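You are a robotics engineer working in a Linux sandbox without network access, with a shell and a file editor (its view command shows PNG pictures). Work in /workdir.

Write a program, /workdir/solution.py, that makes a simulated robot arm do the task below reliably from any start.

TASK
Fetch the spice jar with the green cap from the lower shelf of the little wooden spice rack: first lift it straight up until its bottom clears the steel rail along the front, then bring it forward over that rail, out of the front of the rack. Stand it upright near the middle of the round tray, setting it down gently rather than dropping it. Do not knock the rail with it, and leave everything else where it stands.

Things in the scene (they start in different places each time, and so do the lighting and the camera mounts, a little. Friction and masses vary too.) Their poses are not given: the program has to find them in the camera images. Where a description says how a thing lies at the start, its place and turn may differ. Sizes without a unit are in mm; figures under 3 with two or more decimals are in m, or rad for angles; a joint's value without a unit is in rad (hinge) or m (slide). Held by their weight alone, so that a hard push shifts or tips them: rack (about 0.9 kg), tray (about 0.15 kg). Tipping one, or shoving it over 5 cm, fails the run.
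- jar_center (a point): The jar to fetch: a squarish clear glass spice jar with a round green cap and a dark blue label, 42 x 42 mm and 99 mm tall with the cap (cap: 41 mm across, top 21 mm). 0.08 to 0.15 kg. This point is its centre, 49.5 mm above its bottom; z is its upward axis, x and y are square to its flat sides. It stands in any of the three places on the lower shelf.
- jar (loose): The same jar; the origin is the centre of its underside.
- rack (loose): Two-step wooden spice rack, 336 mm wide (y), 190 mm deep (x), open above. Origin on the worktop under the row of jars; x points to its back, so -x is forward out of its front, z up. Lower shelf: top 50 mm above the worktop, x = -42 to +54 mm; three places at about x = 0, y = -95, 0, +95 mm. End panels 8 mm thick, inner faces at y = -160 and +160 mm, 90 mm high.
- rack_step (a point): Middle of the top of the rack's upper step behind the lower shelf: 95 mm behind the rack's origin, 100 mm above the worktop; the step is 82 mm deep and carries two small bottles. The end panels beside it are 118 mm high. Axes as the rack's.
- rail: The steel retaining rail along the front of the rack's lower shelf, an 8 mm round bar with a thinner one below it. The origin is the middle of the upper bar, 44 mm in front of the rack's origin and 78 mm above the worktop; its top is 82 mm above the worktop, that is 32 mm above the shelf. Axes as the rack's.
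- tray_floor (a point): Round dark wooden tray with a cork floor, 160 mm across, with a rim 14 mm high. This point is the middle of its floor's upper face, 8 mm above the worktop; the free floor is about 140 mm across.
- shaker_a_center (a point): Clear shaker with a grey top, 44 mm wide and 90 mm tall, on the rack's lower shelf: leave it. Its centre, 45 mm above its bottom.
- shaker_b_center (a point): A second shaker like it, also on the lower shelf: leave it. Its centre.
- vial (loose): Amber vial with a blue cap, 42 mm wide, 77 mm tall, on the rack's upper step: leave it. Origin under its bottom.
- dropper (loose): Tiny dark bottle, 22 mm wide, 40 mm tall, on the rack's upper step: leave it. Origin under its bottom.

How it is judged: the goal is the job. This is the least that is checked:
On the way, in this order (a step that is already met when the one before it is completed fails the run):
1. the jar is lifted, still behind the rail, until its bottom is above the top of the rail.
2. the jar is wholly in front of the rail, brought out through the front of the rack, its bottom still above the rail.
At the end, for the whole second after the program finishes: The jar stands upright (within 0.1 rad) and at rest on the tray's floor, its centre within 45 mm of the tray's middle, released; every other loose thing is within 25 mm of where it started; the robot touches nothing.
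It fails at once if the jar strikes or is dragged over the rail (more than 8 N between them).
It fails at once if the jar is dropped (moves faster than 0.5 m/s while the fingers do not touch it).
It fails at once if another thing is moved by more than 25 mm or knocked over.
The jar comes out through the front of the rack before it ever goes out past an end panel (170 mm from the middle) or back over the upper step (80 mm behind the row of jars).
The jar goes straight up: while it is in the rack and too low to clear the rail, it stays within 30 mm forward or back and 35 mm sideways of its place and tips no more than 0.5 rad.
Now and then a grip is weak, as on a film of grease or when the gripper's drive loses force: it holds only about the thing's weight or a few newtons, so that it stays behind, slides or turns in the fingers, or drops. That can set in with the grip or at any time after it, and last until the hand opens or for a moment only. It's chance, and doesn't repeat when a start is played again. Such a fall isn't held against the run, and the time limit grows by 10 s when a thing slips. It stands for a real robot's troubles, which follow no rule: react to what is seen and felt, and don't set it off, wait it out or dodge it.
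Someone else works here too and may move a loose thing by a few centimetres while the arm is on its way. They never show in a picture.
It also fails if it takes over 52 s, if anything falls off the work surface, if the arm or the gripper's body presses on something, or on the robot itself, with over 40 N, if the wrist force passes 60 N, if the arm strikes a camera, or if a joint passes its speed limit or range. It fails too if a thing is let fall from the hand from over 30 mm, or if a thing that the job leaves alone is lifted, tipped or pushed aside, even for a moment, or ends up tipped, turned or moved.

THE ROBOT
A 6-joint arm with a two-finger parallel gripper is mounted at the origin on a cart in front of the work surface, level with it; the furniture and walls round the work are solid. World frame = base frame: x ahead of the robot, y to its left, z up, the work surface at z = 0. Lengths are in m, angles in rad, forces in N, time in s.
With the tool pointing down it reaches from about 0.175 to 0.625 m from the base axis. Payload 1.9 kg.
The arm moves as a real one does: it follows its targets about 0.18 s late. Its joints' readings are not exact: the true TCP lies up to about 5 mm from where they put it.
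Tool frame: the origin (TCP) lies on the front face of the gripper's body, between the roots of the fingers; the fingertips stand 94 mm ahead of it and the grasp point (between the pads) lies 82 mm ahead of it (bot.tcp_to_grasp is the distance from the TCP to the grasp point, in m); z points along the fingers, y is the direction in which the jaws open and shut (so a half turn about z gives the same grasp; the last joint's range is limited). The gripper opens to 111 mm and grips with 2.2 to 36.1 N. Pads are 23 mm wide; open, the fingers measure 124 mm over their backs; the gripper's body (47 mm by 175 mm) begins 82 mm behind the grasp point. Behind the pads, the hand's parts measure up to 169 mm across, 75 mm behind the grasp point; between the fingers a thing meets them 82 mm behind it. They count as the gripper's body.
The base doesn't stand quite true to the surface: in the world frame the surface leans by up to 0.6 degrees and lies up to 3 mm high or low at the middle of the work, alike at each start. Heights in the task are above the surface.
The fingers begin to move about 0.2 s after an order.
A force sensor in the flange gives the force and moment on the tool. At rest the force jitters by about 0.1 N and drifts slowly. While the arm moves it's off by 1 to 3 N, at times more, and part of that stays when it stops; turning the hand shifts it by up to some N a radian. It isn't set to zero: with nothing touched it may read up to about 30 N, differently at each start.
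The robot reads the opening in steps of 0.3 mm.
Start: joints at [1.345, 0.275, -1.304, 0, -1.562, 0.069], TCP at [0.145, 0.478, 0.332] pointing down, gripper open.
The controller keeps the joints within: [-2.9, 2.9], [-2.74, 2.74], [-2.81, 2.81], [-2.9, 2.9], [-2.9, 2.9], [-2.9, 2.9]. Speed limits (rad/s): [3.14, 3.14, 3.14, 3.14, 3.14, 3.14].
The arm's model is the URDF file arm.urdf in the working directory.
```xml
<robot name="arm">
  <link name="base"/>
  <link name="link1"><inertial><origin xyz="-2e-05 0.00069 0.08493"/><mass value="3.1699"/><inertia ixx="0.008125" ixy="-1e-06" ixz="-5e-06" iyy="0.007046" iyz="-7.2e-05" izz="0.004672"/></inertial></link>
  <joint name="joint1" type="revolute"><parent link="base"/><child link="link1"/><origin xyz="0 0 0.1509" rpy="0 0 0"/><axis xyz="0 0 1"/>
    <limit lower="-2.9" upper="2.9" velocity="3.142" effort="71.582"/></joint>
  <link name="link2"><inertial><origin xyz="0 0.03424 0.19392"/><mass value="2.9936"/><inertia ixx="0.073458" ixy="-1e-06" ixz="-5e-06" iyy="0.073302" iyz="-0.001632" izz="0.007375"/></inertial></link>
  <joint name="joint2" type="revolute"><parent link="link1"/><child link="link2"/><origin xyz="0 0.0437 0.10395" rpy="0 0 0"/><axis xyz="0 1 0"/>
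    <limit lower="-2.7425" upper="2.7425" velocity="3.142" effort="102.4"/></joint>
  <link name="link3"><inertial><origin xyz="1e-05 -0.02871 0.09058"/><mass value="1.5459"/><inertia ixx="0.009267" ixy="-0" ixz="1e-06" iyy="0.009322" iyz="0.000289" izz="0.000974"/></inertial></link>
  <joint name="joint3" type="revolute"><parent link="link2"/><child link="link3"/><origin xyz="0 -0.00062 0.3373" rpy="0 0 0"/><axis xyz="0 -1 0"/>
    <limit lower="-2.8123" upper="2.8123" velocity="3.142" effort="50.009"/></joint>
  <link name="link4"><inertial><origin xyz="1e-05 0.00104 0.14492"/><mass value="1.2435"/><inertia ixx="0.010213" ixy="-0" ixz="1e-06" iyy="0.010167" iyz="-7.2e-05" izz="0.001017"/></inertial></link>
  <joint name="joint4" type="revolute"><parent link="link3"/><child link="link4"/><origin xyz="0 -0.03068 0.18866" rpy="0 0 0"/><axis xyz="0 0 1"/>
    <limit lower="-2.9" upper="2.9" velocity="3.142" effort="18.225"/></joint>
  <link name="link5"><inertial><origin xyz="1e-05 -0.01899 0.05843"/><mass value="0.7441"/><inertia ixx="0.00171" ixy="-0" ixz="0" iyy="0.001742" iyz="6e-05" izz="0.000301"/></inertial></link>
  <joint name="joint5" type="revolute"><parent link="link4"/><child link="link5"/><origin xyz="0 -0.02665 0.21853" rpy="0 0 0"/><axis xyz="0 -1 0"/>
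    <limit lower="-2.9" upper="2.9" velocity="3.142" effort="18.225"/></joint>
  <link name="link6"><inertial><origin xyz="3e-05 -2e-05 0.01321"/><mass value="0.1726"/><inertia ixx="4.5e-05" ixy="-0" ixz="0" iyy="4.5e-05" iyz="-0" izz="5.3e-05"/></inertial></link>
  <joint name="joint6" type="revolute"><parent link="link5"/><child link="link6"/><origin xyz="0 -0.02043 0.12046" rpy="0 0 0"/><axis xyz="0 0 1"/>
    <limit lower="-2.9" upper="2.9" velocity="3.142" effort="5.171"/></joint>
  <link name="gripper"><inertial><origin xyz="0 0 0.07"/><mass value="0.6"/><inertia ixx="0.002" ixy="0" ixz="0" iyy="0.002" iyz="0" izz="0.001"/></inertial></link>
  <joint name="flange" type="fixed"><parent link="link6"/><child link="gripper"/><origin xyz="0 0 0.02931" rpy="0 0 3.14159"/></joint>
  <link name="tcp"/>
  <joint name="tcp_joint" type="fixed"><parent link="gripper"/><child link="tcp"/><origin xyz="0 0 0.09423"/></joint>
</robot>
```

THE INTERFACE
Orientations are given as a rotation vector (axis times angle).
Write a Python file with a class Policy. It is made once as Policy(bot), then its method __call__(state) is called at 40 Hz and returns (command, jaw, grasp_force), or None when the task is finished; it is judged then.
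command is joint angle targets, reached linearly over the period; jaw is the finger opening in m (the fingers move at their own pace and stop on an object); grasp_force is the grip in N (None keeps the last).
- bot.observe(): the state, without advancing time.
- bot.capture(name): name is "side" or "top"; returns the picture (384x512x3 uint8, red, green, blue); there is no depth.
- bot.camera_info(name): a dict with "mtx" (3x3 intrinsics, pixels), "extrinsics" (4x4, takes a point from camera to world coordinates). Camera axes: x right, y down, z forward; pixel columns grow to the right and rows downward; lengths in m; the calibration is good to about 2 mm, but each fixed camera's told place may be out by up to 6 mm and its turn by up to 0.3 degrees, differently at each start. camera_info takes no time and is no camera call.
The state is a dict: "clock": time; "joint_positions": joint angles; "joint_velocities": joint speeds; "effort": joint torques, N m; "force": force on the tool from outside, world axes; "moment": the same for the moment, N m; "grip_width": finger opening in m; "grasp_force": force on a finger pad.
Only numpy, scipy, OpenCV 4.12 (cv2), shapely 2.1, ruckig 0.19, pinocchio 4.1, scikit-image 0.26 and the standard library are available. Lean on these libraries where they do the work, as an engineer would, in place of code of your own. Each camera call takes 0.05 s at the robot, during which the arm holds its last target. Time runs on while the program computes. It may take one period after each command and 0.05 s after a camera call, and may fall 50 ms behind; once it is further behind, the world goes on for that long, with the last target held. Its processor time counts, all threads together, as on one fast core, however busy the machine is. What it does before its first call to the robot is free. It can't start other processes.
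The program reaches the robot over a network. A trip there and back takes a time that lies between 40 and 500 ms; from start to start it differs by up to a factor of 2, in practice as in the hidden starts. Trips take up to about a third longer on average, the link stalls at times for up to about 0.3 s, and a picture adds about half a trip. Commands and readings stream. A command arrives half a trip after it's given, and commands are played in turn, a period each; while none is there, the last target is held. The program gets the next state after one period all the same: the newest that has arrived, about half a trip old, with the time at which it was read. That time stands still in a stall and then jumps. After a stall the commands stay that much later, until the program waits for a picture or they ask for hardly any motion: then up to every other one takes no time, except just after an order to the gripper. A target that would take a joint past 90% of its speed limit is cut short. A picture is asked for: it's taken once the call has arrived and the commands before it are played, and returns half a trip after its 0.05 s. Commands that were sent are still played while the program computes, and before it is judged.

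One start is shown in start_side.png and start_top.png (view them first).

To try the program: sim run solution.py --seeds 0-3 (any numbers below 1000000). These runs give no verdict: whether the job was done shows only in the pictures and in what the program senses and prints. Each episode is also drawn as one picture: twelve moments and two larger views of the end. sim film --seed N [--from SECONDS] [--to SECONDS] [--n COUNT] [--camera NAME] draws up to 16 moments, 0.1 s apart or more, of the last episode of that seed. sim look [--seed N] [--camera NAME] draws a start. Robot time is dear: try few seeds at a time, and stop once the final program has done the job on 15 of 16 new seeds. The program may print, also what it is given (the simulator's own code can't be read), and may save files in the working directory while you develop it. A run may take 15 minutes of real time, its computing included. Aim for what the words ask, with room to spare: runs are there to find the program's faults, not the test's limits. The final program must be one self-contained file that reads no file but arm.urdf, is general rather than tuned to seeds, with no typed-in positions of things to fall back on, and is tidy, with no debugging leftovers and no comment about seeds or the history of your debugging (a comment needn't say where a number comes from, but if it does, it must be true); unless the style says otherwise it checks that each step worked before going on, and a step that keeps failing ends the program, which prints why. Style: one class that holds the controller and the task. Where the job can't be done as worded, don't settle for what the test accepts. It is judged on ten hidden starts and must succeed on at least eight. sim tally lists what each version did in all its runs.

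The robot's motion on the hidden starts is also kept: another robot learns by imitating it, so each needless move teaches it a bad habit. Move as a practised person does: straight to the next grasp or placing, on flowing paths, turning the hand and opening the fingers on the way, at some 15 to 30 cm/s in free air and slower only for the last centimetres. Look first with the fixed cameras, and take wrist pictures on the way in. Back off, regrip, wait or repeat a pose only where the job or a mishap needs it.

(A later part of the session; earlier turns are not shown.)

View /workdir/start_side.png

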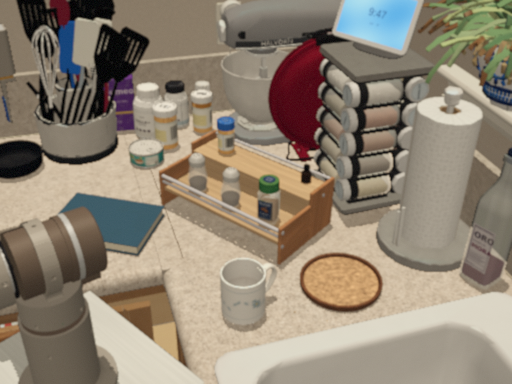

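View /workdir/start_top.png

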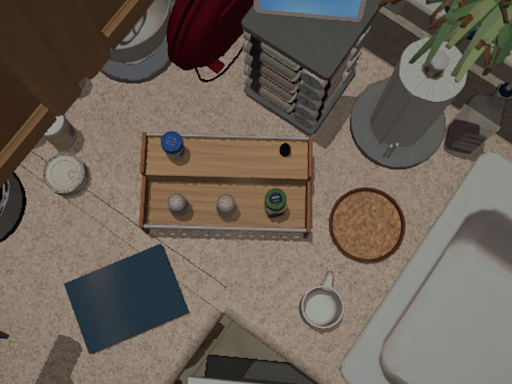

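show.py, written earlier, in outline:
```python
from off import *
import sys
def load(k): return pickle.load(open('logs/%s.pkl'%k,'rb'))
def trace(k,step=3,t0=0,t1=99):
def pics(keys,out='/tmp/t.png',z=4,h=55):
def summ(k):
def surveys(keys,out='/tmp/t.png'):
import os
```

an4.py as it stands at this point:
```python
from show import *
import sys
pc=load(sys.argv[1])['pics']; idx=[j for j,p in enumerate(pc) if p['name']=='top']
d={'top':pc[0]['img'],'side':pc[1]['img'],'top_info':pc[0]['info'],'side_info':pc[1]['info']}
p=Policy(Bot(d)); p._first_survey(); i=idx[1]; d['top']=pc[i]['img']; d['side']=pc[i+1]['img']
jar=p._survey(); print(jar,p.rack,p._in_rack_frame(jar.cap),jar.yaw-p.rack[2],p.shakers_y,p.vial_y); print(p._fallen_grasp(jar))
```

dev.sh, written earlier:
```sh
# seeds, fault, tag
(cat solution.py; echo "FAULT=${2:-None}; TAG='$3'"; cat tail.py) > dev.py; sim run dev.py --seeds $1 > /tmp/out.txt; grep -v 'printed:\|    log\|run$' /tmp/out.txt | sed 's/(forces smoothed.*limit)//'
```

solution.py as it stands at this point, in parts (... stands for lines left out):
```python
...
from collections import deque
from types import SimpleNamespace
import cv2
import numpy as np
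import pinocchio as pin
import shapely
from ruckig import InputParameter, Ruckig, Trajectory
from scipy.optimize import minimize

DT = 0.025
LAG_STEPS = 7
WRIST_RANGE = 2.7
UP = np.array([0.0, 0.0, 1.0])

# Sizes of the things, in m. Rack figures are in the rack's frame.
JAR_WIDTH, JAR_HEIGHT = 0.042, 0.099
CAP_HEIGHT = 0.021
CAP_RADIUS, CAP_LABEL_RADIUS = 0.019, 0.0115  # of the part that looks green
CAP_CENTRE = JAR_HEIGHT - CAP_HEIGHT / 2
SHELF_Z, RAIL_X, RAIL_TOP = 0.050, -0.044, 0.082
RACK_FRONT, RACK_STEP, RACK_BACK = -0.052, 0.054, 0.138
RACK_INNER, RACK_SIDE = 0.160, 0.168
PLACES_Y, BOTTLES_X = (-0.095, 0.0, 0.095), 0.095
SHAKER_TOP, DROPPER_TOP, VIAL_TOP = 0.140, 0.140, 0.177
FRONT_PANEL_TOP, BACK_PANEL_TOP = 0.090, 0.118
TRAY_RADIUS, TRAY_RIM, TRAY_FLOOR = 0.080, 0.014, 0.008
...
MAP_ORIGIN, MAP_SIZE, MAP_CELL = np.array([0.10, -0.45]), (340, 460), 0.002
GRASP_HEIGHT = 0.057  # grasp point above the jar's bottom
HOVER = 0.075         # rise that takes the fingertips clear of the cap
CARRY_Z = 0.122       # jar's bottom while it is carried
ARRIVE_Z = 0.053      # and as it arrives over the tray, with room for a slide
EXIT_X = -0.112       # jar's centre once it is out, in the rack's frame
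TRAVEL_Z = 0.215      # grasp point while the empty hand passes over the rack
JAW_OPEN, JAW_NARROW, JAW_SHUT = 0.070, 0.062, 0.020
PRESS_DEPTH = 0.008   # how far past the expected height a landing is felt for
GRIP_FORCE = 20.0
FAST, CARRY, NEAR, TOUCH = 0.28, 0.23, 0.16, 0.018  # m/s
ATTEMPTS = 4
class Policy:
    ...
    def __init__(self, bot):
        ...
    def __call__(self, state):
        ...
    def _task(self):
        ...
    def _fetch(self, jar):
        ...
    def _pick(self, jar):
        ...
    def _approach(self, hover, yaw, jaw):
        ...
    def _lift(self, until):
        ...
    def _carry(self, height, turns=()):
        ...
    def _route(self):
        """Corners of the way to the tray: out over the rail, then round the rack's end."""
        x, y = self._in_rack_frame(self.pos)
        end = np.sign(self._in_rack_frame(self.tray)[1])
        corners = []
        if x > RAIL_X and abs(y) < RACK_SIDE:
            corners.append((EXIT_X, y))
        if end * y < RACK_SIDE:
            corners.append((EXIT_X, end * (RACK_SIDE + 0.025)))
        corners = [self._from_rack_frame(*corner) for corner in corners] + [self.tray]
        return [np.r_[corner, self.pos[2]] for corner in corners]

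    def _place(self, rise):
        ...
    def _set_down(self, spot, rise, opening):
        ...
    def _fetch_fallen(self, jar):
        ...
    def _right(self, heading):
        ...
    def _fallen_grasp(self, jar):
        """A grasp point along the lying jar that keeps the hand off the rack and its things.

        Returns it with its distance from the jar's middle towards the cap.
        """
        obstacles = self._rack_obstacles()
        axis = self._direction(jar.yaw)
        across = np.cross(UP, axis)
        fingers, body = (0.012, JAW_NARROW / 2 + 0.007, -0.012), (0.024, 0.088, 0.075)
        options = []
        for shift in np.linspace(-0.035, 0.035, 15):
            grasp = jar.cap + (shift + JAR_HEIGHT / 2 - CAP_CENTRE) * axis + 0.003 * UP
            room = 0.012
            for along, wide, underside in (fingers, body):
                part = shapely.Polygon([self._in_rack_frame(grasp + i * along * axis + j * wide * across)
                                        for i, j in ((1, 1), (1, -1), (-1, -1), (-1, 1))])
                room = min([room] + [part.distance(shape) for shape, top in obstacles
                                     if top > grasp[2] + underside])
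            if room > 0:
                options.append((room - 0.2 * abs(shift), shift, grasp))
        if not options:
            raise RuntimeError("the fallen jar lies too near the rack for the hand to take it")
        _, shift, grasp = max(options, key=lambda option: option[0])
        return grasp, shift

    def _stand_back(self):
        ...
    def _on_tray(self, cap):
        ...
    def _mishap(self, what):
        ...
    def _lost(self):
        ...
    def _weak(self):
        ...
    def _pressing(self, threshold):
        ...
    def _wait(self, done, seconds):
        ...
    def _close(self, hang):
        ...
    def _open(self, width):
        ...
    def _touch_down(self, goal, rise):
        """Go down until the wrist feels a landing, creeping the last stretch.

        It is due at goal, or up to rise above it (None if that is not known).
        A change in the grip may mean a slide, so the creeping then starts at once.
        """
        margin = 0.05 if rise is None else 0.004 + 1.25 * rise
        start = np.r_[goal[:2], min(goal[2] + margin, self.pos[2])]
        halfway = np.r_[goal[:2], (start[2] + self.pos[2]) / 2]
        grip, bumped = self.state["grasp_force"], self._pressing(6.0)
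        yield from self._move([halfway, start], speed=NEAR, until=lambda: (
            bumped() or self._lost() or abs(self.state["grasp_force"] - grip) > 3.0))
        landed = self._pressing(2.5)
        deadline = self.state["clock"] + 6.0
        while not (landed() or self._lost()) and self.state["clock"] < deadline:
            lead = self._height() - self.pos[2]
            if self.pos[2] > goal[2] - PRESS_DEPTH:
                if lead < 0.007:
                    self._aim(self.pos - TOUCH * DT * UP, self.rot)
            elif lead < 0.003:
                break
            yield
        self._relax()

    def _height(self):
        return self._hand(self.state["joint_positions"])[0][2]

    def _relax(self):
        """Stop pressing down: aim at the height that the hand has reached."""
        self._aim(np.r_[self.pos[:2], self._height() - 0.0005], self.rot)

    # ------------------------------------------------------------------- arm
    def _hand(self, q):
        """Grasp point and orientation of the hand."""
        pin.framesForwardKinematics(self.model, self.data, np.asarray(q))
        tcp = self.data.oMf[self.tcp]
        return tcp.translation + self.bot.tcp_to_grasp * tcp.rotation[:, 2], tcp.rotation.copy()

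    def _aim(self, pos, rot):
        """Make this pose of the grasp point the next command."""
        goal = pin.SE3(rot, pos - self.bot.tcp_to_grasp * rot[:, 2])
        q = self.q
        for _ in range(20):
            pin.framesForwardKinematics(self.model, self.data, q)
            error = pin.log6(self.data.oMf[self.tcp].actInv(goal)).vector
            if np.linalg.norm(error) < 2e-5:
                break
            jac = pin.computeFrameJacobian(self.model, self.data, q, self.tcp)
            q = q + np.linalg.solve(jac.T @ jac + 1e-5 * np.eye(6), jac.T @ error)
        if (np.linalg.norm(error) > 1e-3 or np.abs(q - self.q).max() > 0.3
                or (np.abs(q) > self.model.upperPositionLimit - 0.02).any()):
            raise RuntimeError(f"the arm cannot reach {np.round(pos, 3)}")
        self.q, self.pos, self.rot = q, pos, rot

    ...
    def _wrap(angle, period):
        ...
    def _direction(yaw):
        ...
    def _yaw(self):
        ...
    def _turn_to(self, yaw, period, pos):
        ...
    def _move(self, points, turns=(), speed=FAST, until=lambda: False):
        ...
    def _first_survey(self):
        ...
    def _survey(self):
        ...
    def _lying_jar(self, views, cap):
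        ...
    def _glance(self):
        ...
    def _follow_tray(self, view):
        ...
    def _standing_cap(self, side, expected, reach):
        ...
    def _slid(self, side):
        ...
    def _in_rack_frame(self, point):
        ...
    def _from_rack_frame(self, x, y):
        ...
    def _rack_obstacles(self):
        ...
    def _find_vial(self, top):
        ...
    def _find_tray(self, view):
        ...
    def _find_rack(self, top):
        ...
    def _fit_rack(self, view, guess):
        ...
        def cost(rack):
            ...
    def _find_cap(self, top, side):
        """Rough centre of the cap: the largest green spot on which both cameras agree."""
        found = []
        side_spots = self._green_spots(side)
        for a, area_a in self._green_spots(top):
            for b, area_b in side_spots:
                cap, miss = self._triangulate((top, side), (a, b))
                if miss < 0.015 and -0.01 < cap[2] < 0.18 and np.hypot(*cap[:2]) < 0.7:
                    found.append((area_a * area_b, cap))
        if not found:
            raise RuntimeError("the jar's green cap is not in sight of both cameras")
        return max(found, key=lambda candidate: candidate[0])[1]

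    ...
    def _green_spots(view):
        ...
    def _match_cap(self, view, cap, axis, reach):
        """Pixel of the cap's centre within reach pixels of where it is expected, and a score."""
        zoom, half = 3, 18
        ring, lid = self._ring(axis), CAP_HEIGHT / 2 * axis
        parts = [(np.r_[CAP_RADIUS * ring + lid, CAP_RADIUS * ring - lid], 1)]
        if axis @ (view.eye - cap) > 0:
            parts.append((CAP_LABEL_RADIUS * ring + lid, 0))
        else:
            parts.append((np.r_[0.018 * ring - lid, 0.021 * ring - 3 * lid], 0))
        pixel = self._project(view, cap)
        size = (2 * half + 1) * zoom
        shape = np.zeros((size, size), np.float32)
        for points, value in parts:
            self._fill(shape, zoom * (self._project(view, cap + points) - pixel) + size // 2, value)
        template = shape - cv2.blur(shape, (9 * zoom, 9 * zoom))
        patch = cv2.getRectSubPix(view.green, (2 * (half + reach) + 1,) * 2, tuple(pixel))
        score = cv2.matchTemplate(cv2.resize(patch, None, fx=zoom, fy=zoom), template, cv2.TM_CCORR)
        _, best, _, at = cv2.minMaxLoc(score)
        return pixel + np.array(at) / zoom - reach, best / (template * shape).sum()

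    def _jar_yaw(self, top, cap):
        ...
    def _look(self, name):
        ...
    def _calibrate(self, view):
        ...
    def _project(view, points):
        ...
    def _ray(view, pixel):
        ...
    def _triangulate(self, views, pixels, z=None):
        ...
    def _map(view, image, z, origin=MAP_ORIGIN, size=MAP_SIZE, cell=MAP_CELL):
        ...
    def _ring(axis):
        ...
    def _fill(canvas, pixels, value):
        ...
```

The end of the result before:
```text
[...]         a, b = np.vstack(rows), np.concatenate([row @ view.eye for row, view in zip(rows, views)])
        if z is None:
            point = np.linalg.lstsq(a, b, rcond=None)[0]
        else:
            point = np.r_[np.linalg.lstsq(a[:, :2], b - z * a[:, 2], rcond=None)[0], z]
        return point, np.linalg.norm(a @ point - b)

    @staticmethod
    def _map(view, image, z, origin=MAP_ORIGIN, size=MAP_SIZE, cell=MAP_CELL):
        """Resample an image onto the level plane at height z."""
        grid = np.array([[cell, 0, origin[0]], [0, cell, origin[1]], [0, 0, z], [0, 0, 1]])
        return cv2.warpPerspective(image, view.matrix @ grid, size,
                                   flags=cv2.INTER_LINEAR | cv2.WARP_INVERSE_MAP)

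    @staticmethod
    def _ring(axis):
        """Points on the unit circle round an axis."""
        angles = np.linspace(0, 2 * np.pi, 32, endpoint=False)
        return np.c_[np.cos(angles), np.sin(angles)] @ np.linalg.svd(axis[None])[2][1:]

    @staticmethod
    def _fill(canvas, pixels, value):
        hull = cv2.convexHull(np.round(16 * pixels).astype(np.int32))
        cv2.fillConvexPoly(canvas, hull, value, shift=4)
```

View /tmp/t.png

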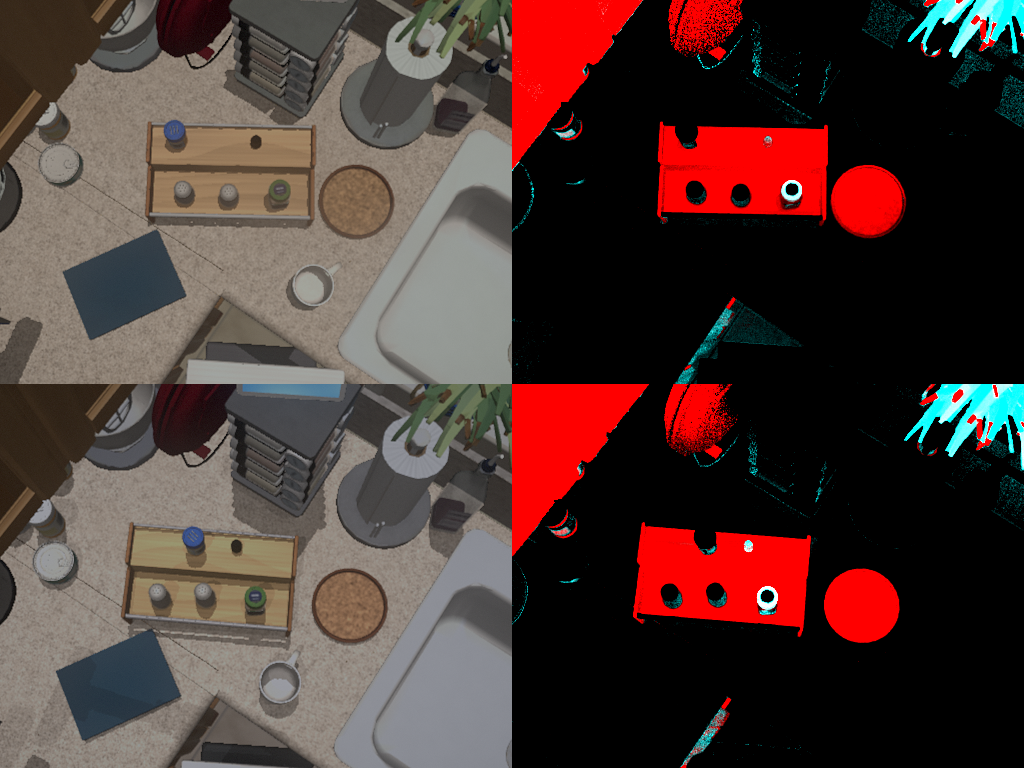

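```bash
cd /workdir; python3 - <<'E'
s=open('solution.py').read()
def rep(a,b):
    global s
    assert s.count(a)==1,a
    s=s.replace(a,b)
rep('''        landed = self._pressing(2.5)
        deadline = self.state["clock"] + 6.0
        while not (landed() or self._lost()) and self.state["clock"] < deadline:
''','''        borne = self._pressing(2.5)
        deadline = self.state["clock"] + 10.0
        while not (borne() and self._sinking() < 0.012 or self._lost()):
            if self.state["clock"] > deadline:
                raise RuntimeError("the hand neither lands nor gets any lower")
''')
rep("elif lead < 0.003:","elif lead < 0.003 or self._sinking() < 0.002:")
rep('''    def _height(self):
        return self._hand(self.state["joint_positions"])[0][2]
''','''    def _height(self, ahead=0.0):
        q = np.asarray(self.state["joint_positions"]) + ahead * np.asarray(self.state["joint_velocities"])
        return self._hand(q)[0][2]

    def _sinking(self):
        return (self._height() - self._height(DT)) / DT
''')
rep("self.data, np.asarray(q))","self.data, q)")
rep("miss < 0.015","miss < 0.02")
rep("LAG_STEPS = 7\nWRIST_RANGE = 2.7\n","LAG_STEPS = 7      # periods by which the arm trails its commands\nWRIST_RANGE = 2.7  # part of the last joint's range that turns are planned in\n")
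rep('''        fingers, body = (0.012''','''        # Half sizes along and across the jar, and the underside's height over the grasp point.
        fingers, body = (0.012''')
rep('''        if axis @ (view.eye - cap) > 0:
''','''        if axis @ (view.eye - cap) > 0:  # the lid's label shows; otherwise the neck hides a part
''')
rep('''        """Corners of the way''','''        """Corners of the way''')
open('solution.py','w').write(s)
E
sh dev.sh 42-43 None f; sh dev.sh 52 None f;  sh dev.sh 71 None f
cat > route.py <<'E'
from show import *
import sys
for k in keys(sys.argv[1]):
    L=load(k); pc=L['pics']; S=L['steps']
    p=Policy(Bot({'top':pc[0]['img'],'side':pc[1]['img'],'top_info':pc[0]['info'],'side_info':pc[1]['info']})); p._first_survey()
    X=np.array([p._hand(s['joint_positions'])[0] for s,r in S]); t=np.array([s['clock'] for s,r in S]); held=np.array([s['grasp_force']>5 for s,r in S])
    R=np.array([p._in_rack_frame(x) for x in X]); b=X[:,2]-.0575; i0=np.argmax(held); i1=np.nonzero(held)[0][-1]
    low=held&(b<.09)&(np.abs(R[:,1])<.17); ins=held&(np.abs(R[:,1])<.16); over=ins&(np.abs(R[:,0]+.044)<.035)&(np.abs(R[:,0]-R[i0,0])>.005)
    f=np.array([s['force'][2] for s,r in S])
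    print(k,'drift in lift %.1f'%(1000*np.abs(R[low]-R[i0]).max()),'bottom over rail %.0f'%(1000*b[over].min()),'front x %.0f'%(1000*R[ins,0].min()),'release bottom %.1f'%(1000*b[i1]),'peak push %.1f'%(f[i1-25:i1+1].max()-f[i1-25]))
    v=np.linalg.norm(np.diff(X,axis=0),axis=1)/np.maximum(np.diff(t),1e-3)
    print(' '.join('%d'%(100*x) for x in np.interp(np.arange(0,t[-1],.1),t[1:],v)))
pics(keys(sys.argv[1]),z=3)
E
python3 route.py f
```

View /tmp/t.png

```text
seed 42: ran (11.14 s)
  peaks : {'wrist_N': 13.21, 'joint_speed': 0.22}
    key f214691
seed 43: ran (11.1 s)
  peaks : {'wrist_N': 8.13, 'joint_speed': 0.24}
    key f245090
seed 42 drawn, picture: /workdir/pics/film_36_42.png
seed 43 drawn, picture: /workdir/pics/film_36_43.png
seed 52: ran (11.18 s)
  peaks : {'wrist_N': 7.03, 'joint_speed': 0.23}
    key f231994
seed 52 drawn, picture: /workdir/pics/film_37_52.png
seed 71: ran (10.87 s)
  peaks : {'wrist_N': 8.97, 'joint_speed': 0.25}; upsets: ['tray was moved 26 mm at 2.6 s']
    key f208054
seed 71 drawn, picture: /workdir/pics/film_38_71.png
f214691 drift in lift 3.6 bottom over rail 121 front x -109 release bottom 6.3 peak push 13.6
0 0 0 0 0 3 7 15 23 26 27 27 27 27 27 27 27 27 27 27 27 27 27 27 27 27 21 15 11 1 0 4 11 15 15 15 10 3 0 0 0 0 0 0 6 16 15 15 13 8 1 0 6 14 19 21 21 21 20 21 21 21 22 22 22 22 23 22 21 18 14 6 1 1 6 13 13 6 1 0 0 1 1 1 0 0 0 0 3 2 2 1 1 8 14 15
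f245090 drift in lift 2.8 bottom over rail 121 front x -111 release bottom 4.5 peak push 9.2
0 0 0 0 2 4 12 20 25 0 25 14 18 23 27 27 27 27 27 27 27 25 20 15 2 1 3 10 15 15 15 11 3 0 0 0 0 0 1 7 17 15 15 12 3 0 2 9 16 20 22 21 20 21 22 22 22 22 22 22 22 22 22 22 22 22 22 22 22 23 22 21 17 13 3 1 3 9 14 10 3 1 1 2 1 1 1 0 0 2 1 1 2 10 15 15 15
f231994 drift in lift 3.5 bottom over rail 121 front x -111 release bottom 5.5 peak push 8.5
0 0 0 0 0 2 5 11 20 25 26 27 27 27 27 27 27 27 27 27 27 27 27 27 24 17 13 2 1 1 7 14 15 15 13 6 1 0 0 0 0 0 2 8 16 15 15 12 5 0 0 6 14 19 21 22 20 21 22 22 22 22 22 22 22 22 22 22 22 23 22 21 20 15 11 1 0 3 10 14 9 2 1 1 2 1 1 0 0 0 2 1 1 5 12 15 15
f208054 drift in lift 3.6 bottom over rail 121 front x -109 release bottom 6.5 peak push 10.1
0 0 0 0 0 3 7 15 23 26 27 27 27 27 27 27 27 27 27 27 27 27 27 27 27 27 28 24 17 12 2 1 3 9 15 15 15 12 4 1 0 0 0 0 0 4 15 15 15 14 10 1 0 5 12 18 21 21 20 20 21 21 22 21 22 22 23 22 21 20 15 12 2 0 3 10 14 10 2 1 1 2 1 0 0 0 1 1 0 1 7 13 15 15
```

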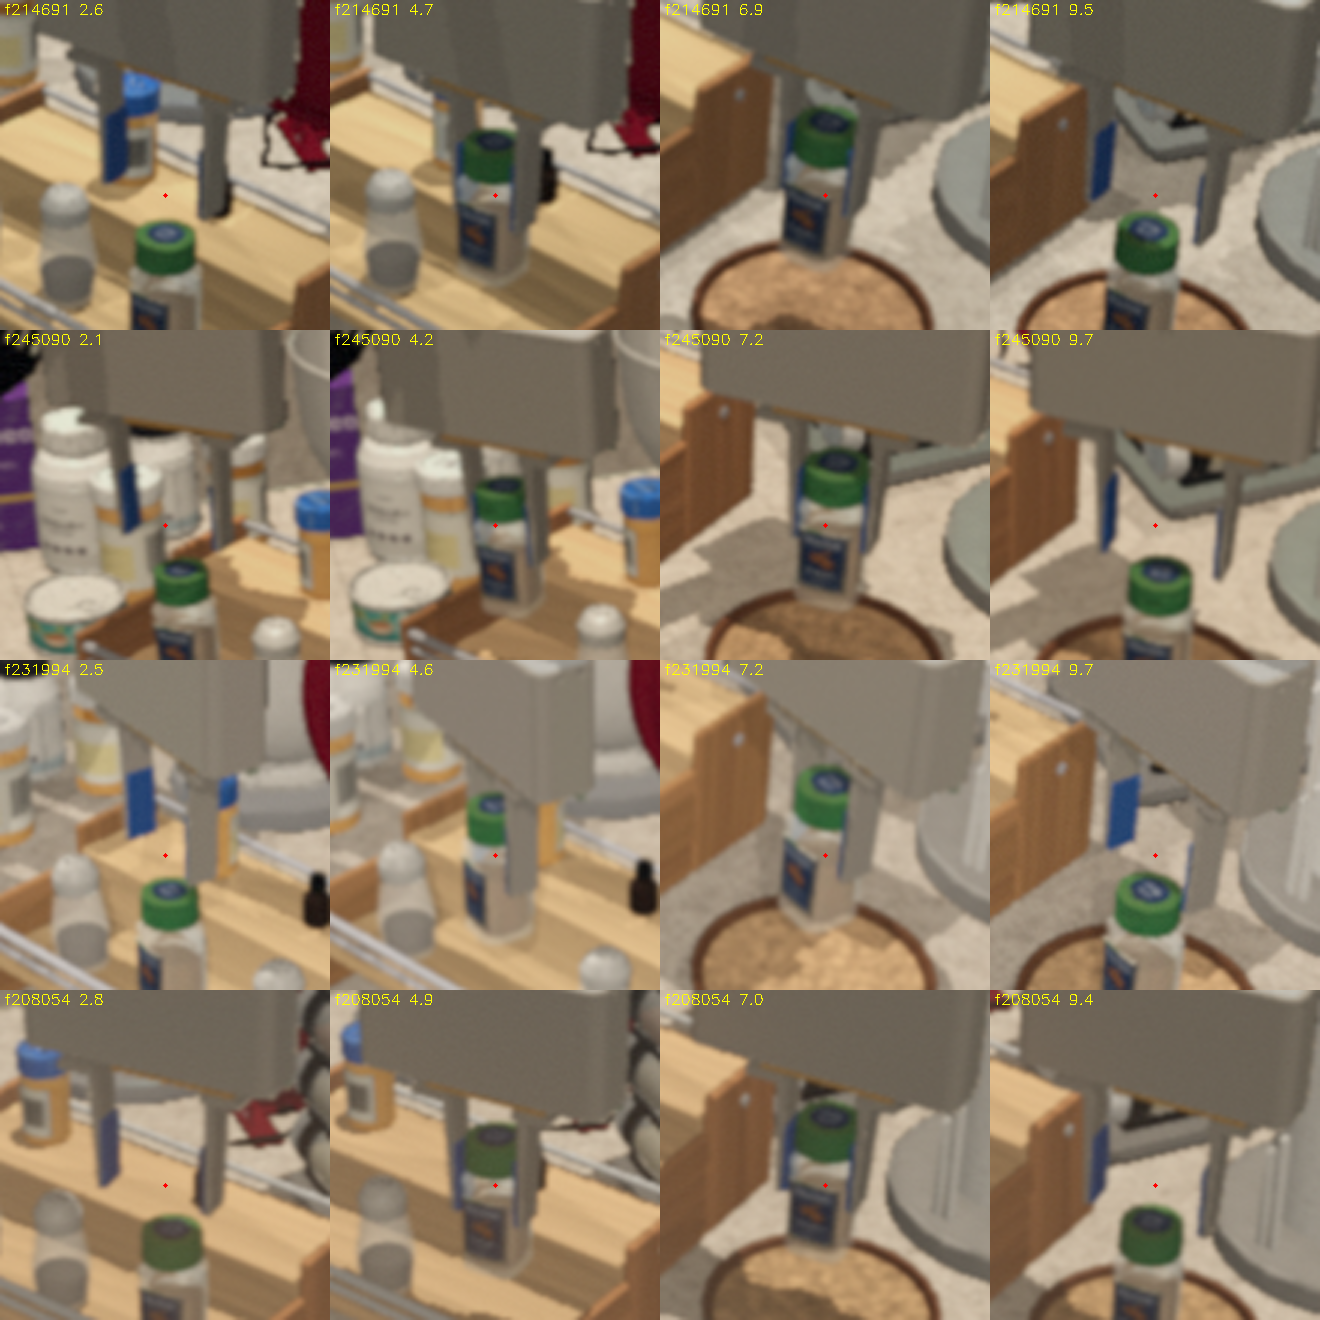

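```bash
cd /workdir; sed -i 's/if lead < 0.007:/if lead < 0.005:/' solution.py; grep -n "print(" solution.py; awk 'length>110' solution.py; sim run solution.py --seeds 1000-1007 | sed 's/(forces smoothed.*limit)//'
```

```text
79:            print("Stopped:", why)
253:        print(f"{self.state['clock']:.1f} s: {what}")
seed 1000: ran (11.06 s)
  peaks : {'wrist_N': 5.79, 'joint_speed': 0.23}; upsets: ['tray was moved 30 mm at 5.8 s']
seed 1001: ran (10.65 s)
  peaks : {'wrist_N': 7.08, 'joint_speed': 0.23}; upsets: ['tray was moved 31 mm at 3.9 s']
seed 1002: ran (10.77 s)
  peaks : {'wrist_N': 7.1, 'joint_speed': 0.27}
seed 1003: ran (10.98 s)
  peaks : {'wrist_N': 5.18, 'joint_speed': 0.25}; upsets: ['tray was moved 34 mm at 5.8 s']
seed 1004: ran (10.85 s)
  peaks : {'wrist_N': 8.26, 'joint_speed': 0.25}; upsets: ['tray was moved 32 mm at 6.0 s']
seed 1005: ran (10.98 s)
  peaks : {'wrist_N': 7.06, 'joint_speed': 0.23}
seed 1006: ran (10.93 s)
  peaks : {'wrist_N': 4.26, 'joint_speed': 0.22}; upsets: ['tray was moved 27 mm at 6.2 s']
seed 1007: ran (10.98 s)
  peaks : {'wrist_N': 3.23, 'joint_speed': 0.26}; upsets: ['tray was moved 19 mm at 2.6 s']
seed 1000 drawn, picture: /workdir/pics/film_46_1000.png
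seed 1001 drawn, picture: /workdir/pics/film_46_1001.png
seed 1002 drawn, picture: /workdir/pics/film_46_1002.png
seed 1003 drawn, picture: /workdir/pics/film_46_1003.png
seed 1004 drawn, picture: /workdir/pics/film_46_1004.png
seed 1005 drawn, picture: /workdir/pics/film_46_1005.png
seed 1006 drawn, picture: /workdir/pics/film_46_1006.png
seed 1007 drawn, picture: /workdir/pics/film_46_1007.png
8 run
```

```bash
cd /workdir; sim run solution.py --seeds 1008-1015 | sed 's/(forces smoothed.*limit)//' | grep -v drawn; python3 - <<'E'
import cv2,glob,numpy as np
for n,rg in enumerate((range(1000,1008),range(1008,1016))):
    T=[]
    for s in rg:
        im=cv2.imread(glob.glob('/workdir/pics/film_*_%d.png'%s)[-1])[675:]
        t=np.hstack([im[110:380,120:520],im[110:380,730:1130]]); cv2.putText(t,str(s),(4,16),0,.6,(0,255,255),2); T.append(cv2.resize(t,None,fx=1.2,fy=1.2))
    cv2.imwrite('/tmp/e%d.png'%n,np.vstack([np.hstack(T[i:i+2]) for i in range(0,8,2)]))
E
sim tally
```

View /tmp/e0.png

View /tmp/e1.png

```text
seed 1008: ran (11.47 s)
  peaks : {'wrist_N': 5.42, 'joint_speed': 0.26}; upsets: ['tray was moved 19 mm at 6.3 s']
seed 1009: ran (13.22 s)
  peaks : {'wrist_N': 6.01, 'joint_speed': 0.23}; upsets: ['tray was moved 32 mm at 8.2 s']
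  printed:
    3.8 s: the grip is weak: taking the jar again
seed 1010: ran (11.22 s)
  peaks : {'wrist_N': 7.23, 'joint_speed': 0.23}
seed 1011: ran (11.11 s)
  peaks : {'wrist_N': 8.28, 'joint_speed': 0.24}; upsets: ['tray was moved 32 mm at 6.2 s']
seed 1012: ran (10.59 s)
  peaks : {'wrist_N': 7.54, 'joint_speed': 0.24}
seed 1013: ran (11.09 s)
  peaks : {'wrist_N': 5.23, 'joint_speed': 0.22}; upsets: ['tray was moved 30 mm at 6.3 s']
seed 1014: ran (11.17 s)
  peaks : {'wrist_N': 6.69, 'joint_speed': 0.22}
seed 1015: ran (11.52 s)
  peaks : {'wrist_N': 8.35, 'joint_speed': 0.24}; upsets: ['tray was moved 29 mm at 6.6 s']
8 run
versions 1-9: 23 runs
version 10, dev.py: 1 runs, on seeds 14; peak wrist force 7 N, highest fall 78 mm, largest shift of a thing to be left alone 0 mm
version 11, dev.py: 1 runs, on seeds 15; peak wrist force 5 N, highest fall 85 mm, largest shift of a thing to be left alone 0 mm
version 12, dev.py: 1 runs, on seeds 13; peak wrist force 8 N, highest fall 93 mm, largest shift of a thing to be left alone 0 mm
version 13, dev.py: 1 runs, on seeds 17; peak wrist force 9 N, highest fall 0 mm, largest shift of a thing to be left alone 0 mm
version 14, dev.py: 1 runs, on seeds 18; peak wrist force 28 N, highest fall 42 mm, largest shift of a thing to be left alone 1 mm
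version 15, dev.py: 2 runs, on seeds 12,21; peak wrist force 8 N, highest fall 669 mm, largest shift of a thing to be left alone 0 mm
version 16, dev.py: 1 runs, on seeds 19; peak wrist force 9 N, highest fall 0 mm, largest shift of a thing to be left alone 0 mm
version 17, dev.py: 1 runs, on seeds 18; peak wrist force 8 N, highest fall 42 mm, largest shift of a thing to be left alone 0 mm
version 18, dev.py: 1 runs, on seeds 22; peak wrist force 6 N, highest fall 1 mm, largest shift of a thing to be left alone 0 mm
version 19, dev.py: 1 runs, on seeds 16; peak wrist force 6 N, highest fall 23 mm, largest shift of a thing to be left alone 0 mm
version 20, dev.py: 4 runs, on seeds 42-43,52,71; peak wrist force 13 N, highest fall 0 mm, largest shift of a thing to be left alone 0 mm
version 21, solution.py as it stands: 16 runs, on seeds 1000-1015; peak wrist force 8 N, highest fall 0 mm, largest shift of a thing to be left alone 0 mm
```

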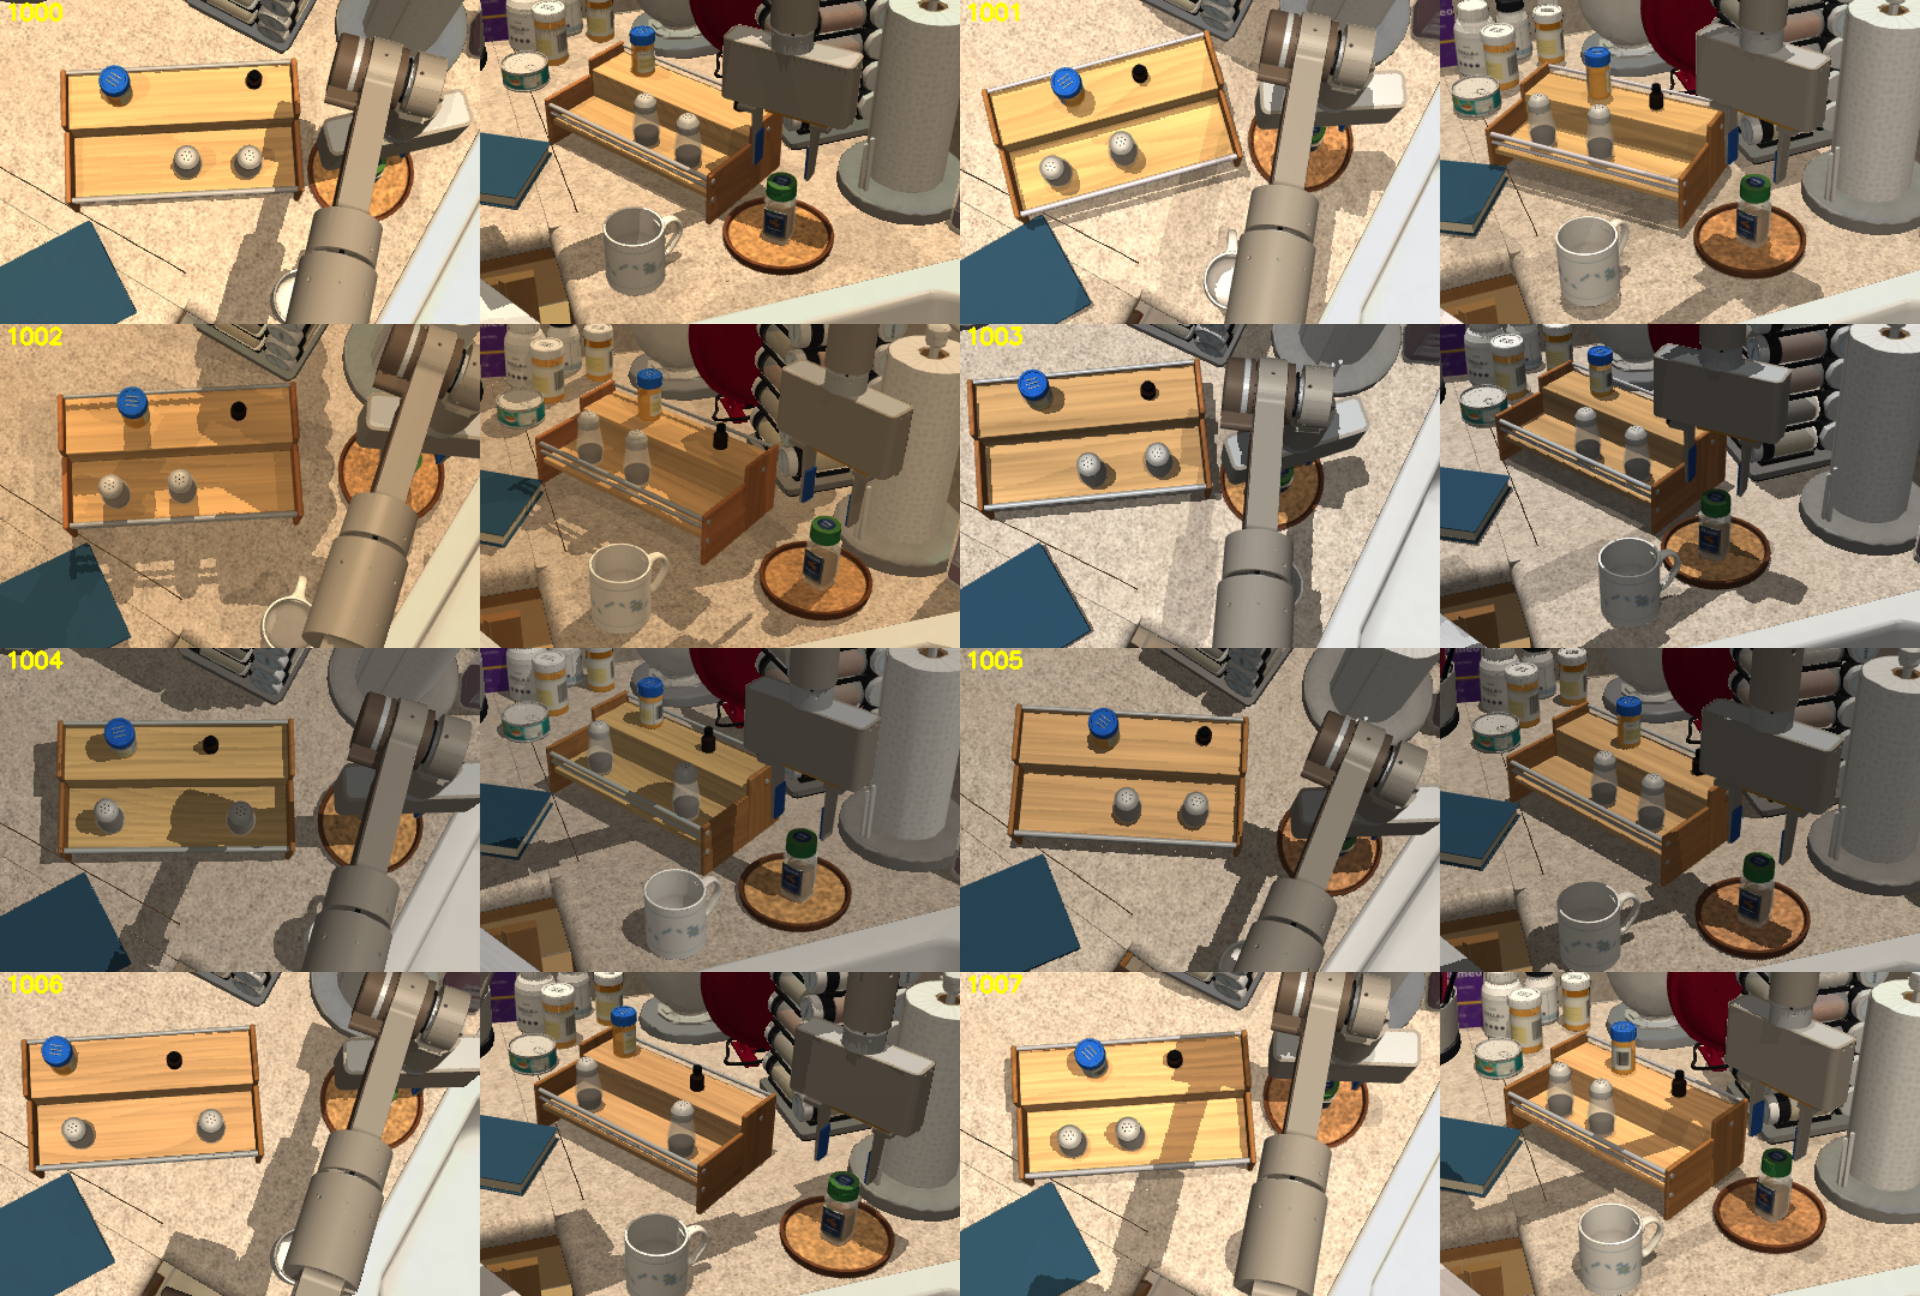

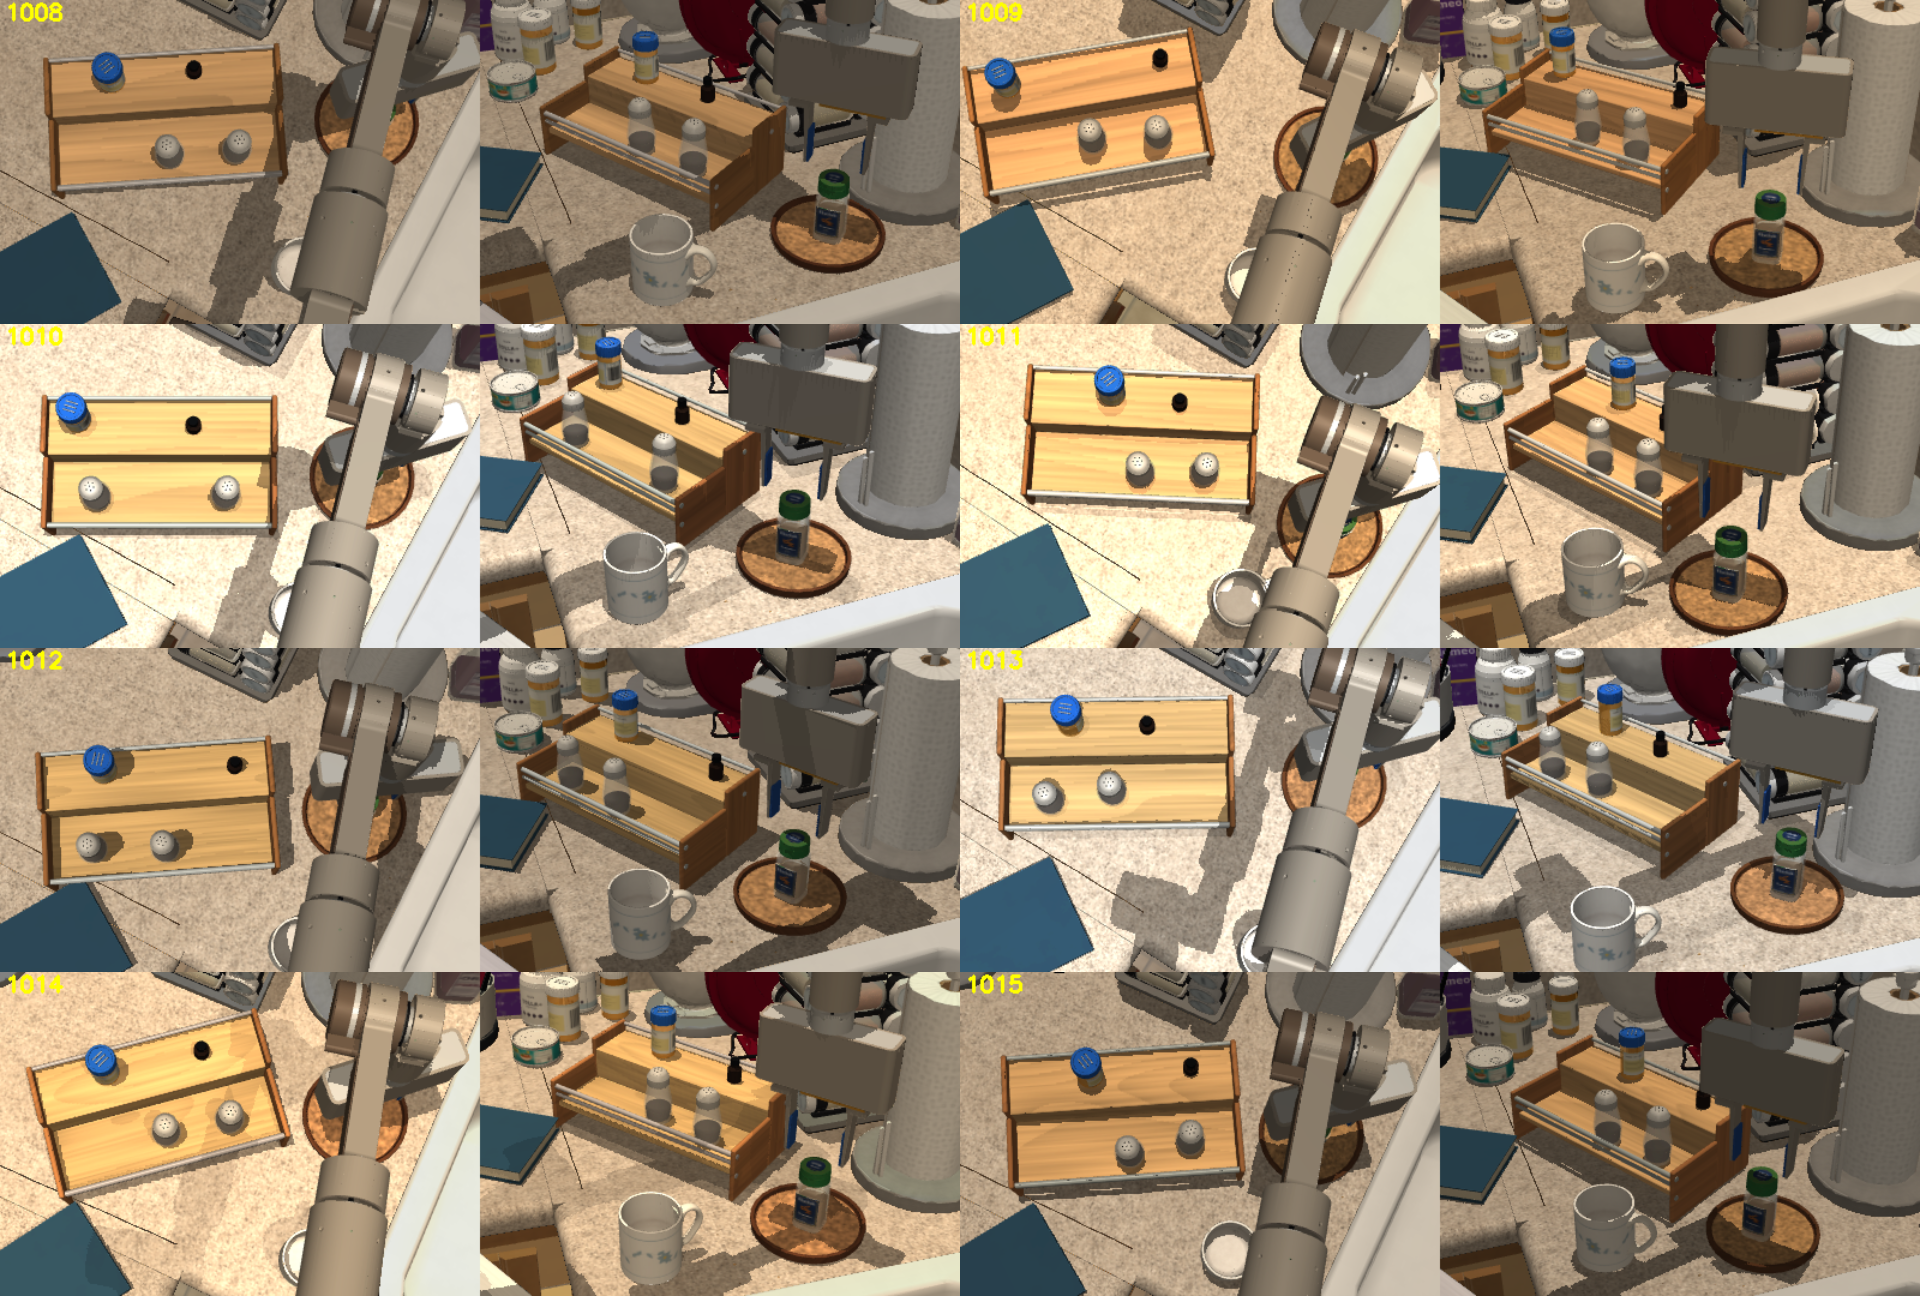

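```bash
cd /workdir; python3 dry.py; python3 an4.py d240491; mkdir -p /tmp/dev && mv an*.py cap.py dev.py dev.sh dry.py geo.py gr.py keep.py off.py route.py show.py tail.py v1.py zoom.py data logs looks old /tmp/dev/; rm -rf __pycache__; ls; sim tally | tail -1
```

```text
Counter({('ret True', 1.0): 99}) [1.3825 0.7985 2.3342 1.03   1.6816 2.3125] [1.445  0.8591 1.164  1.5526 1.0526 1.9879] 0.8238504896643474 19.85
namespace(upright=False, cap=array([0.3584, 0.1127, 0.0215]), yaw=np.float64(1.3962634015954638)) [0.4919 0.1254 0.0103] [-0.1337 -0.0112] 1.3859658709388933 [0.0, 0.095] 0.04500000000000001
(array([0.3516, 0.0743, 0.0245]), np.float64(0.0))
arm.urdf
pics
solution.py
start_side.png
start_top.png
version 21, solution.py as it stands: 16 runs, on seeds 1000-1015; peak wrist force 8 N, highest fall 0 mm, largest shift of a thing to be left alone 0 mm
```

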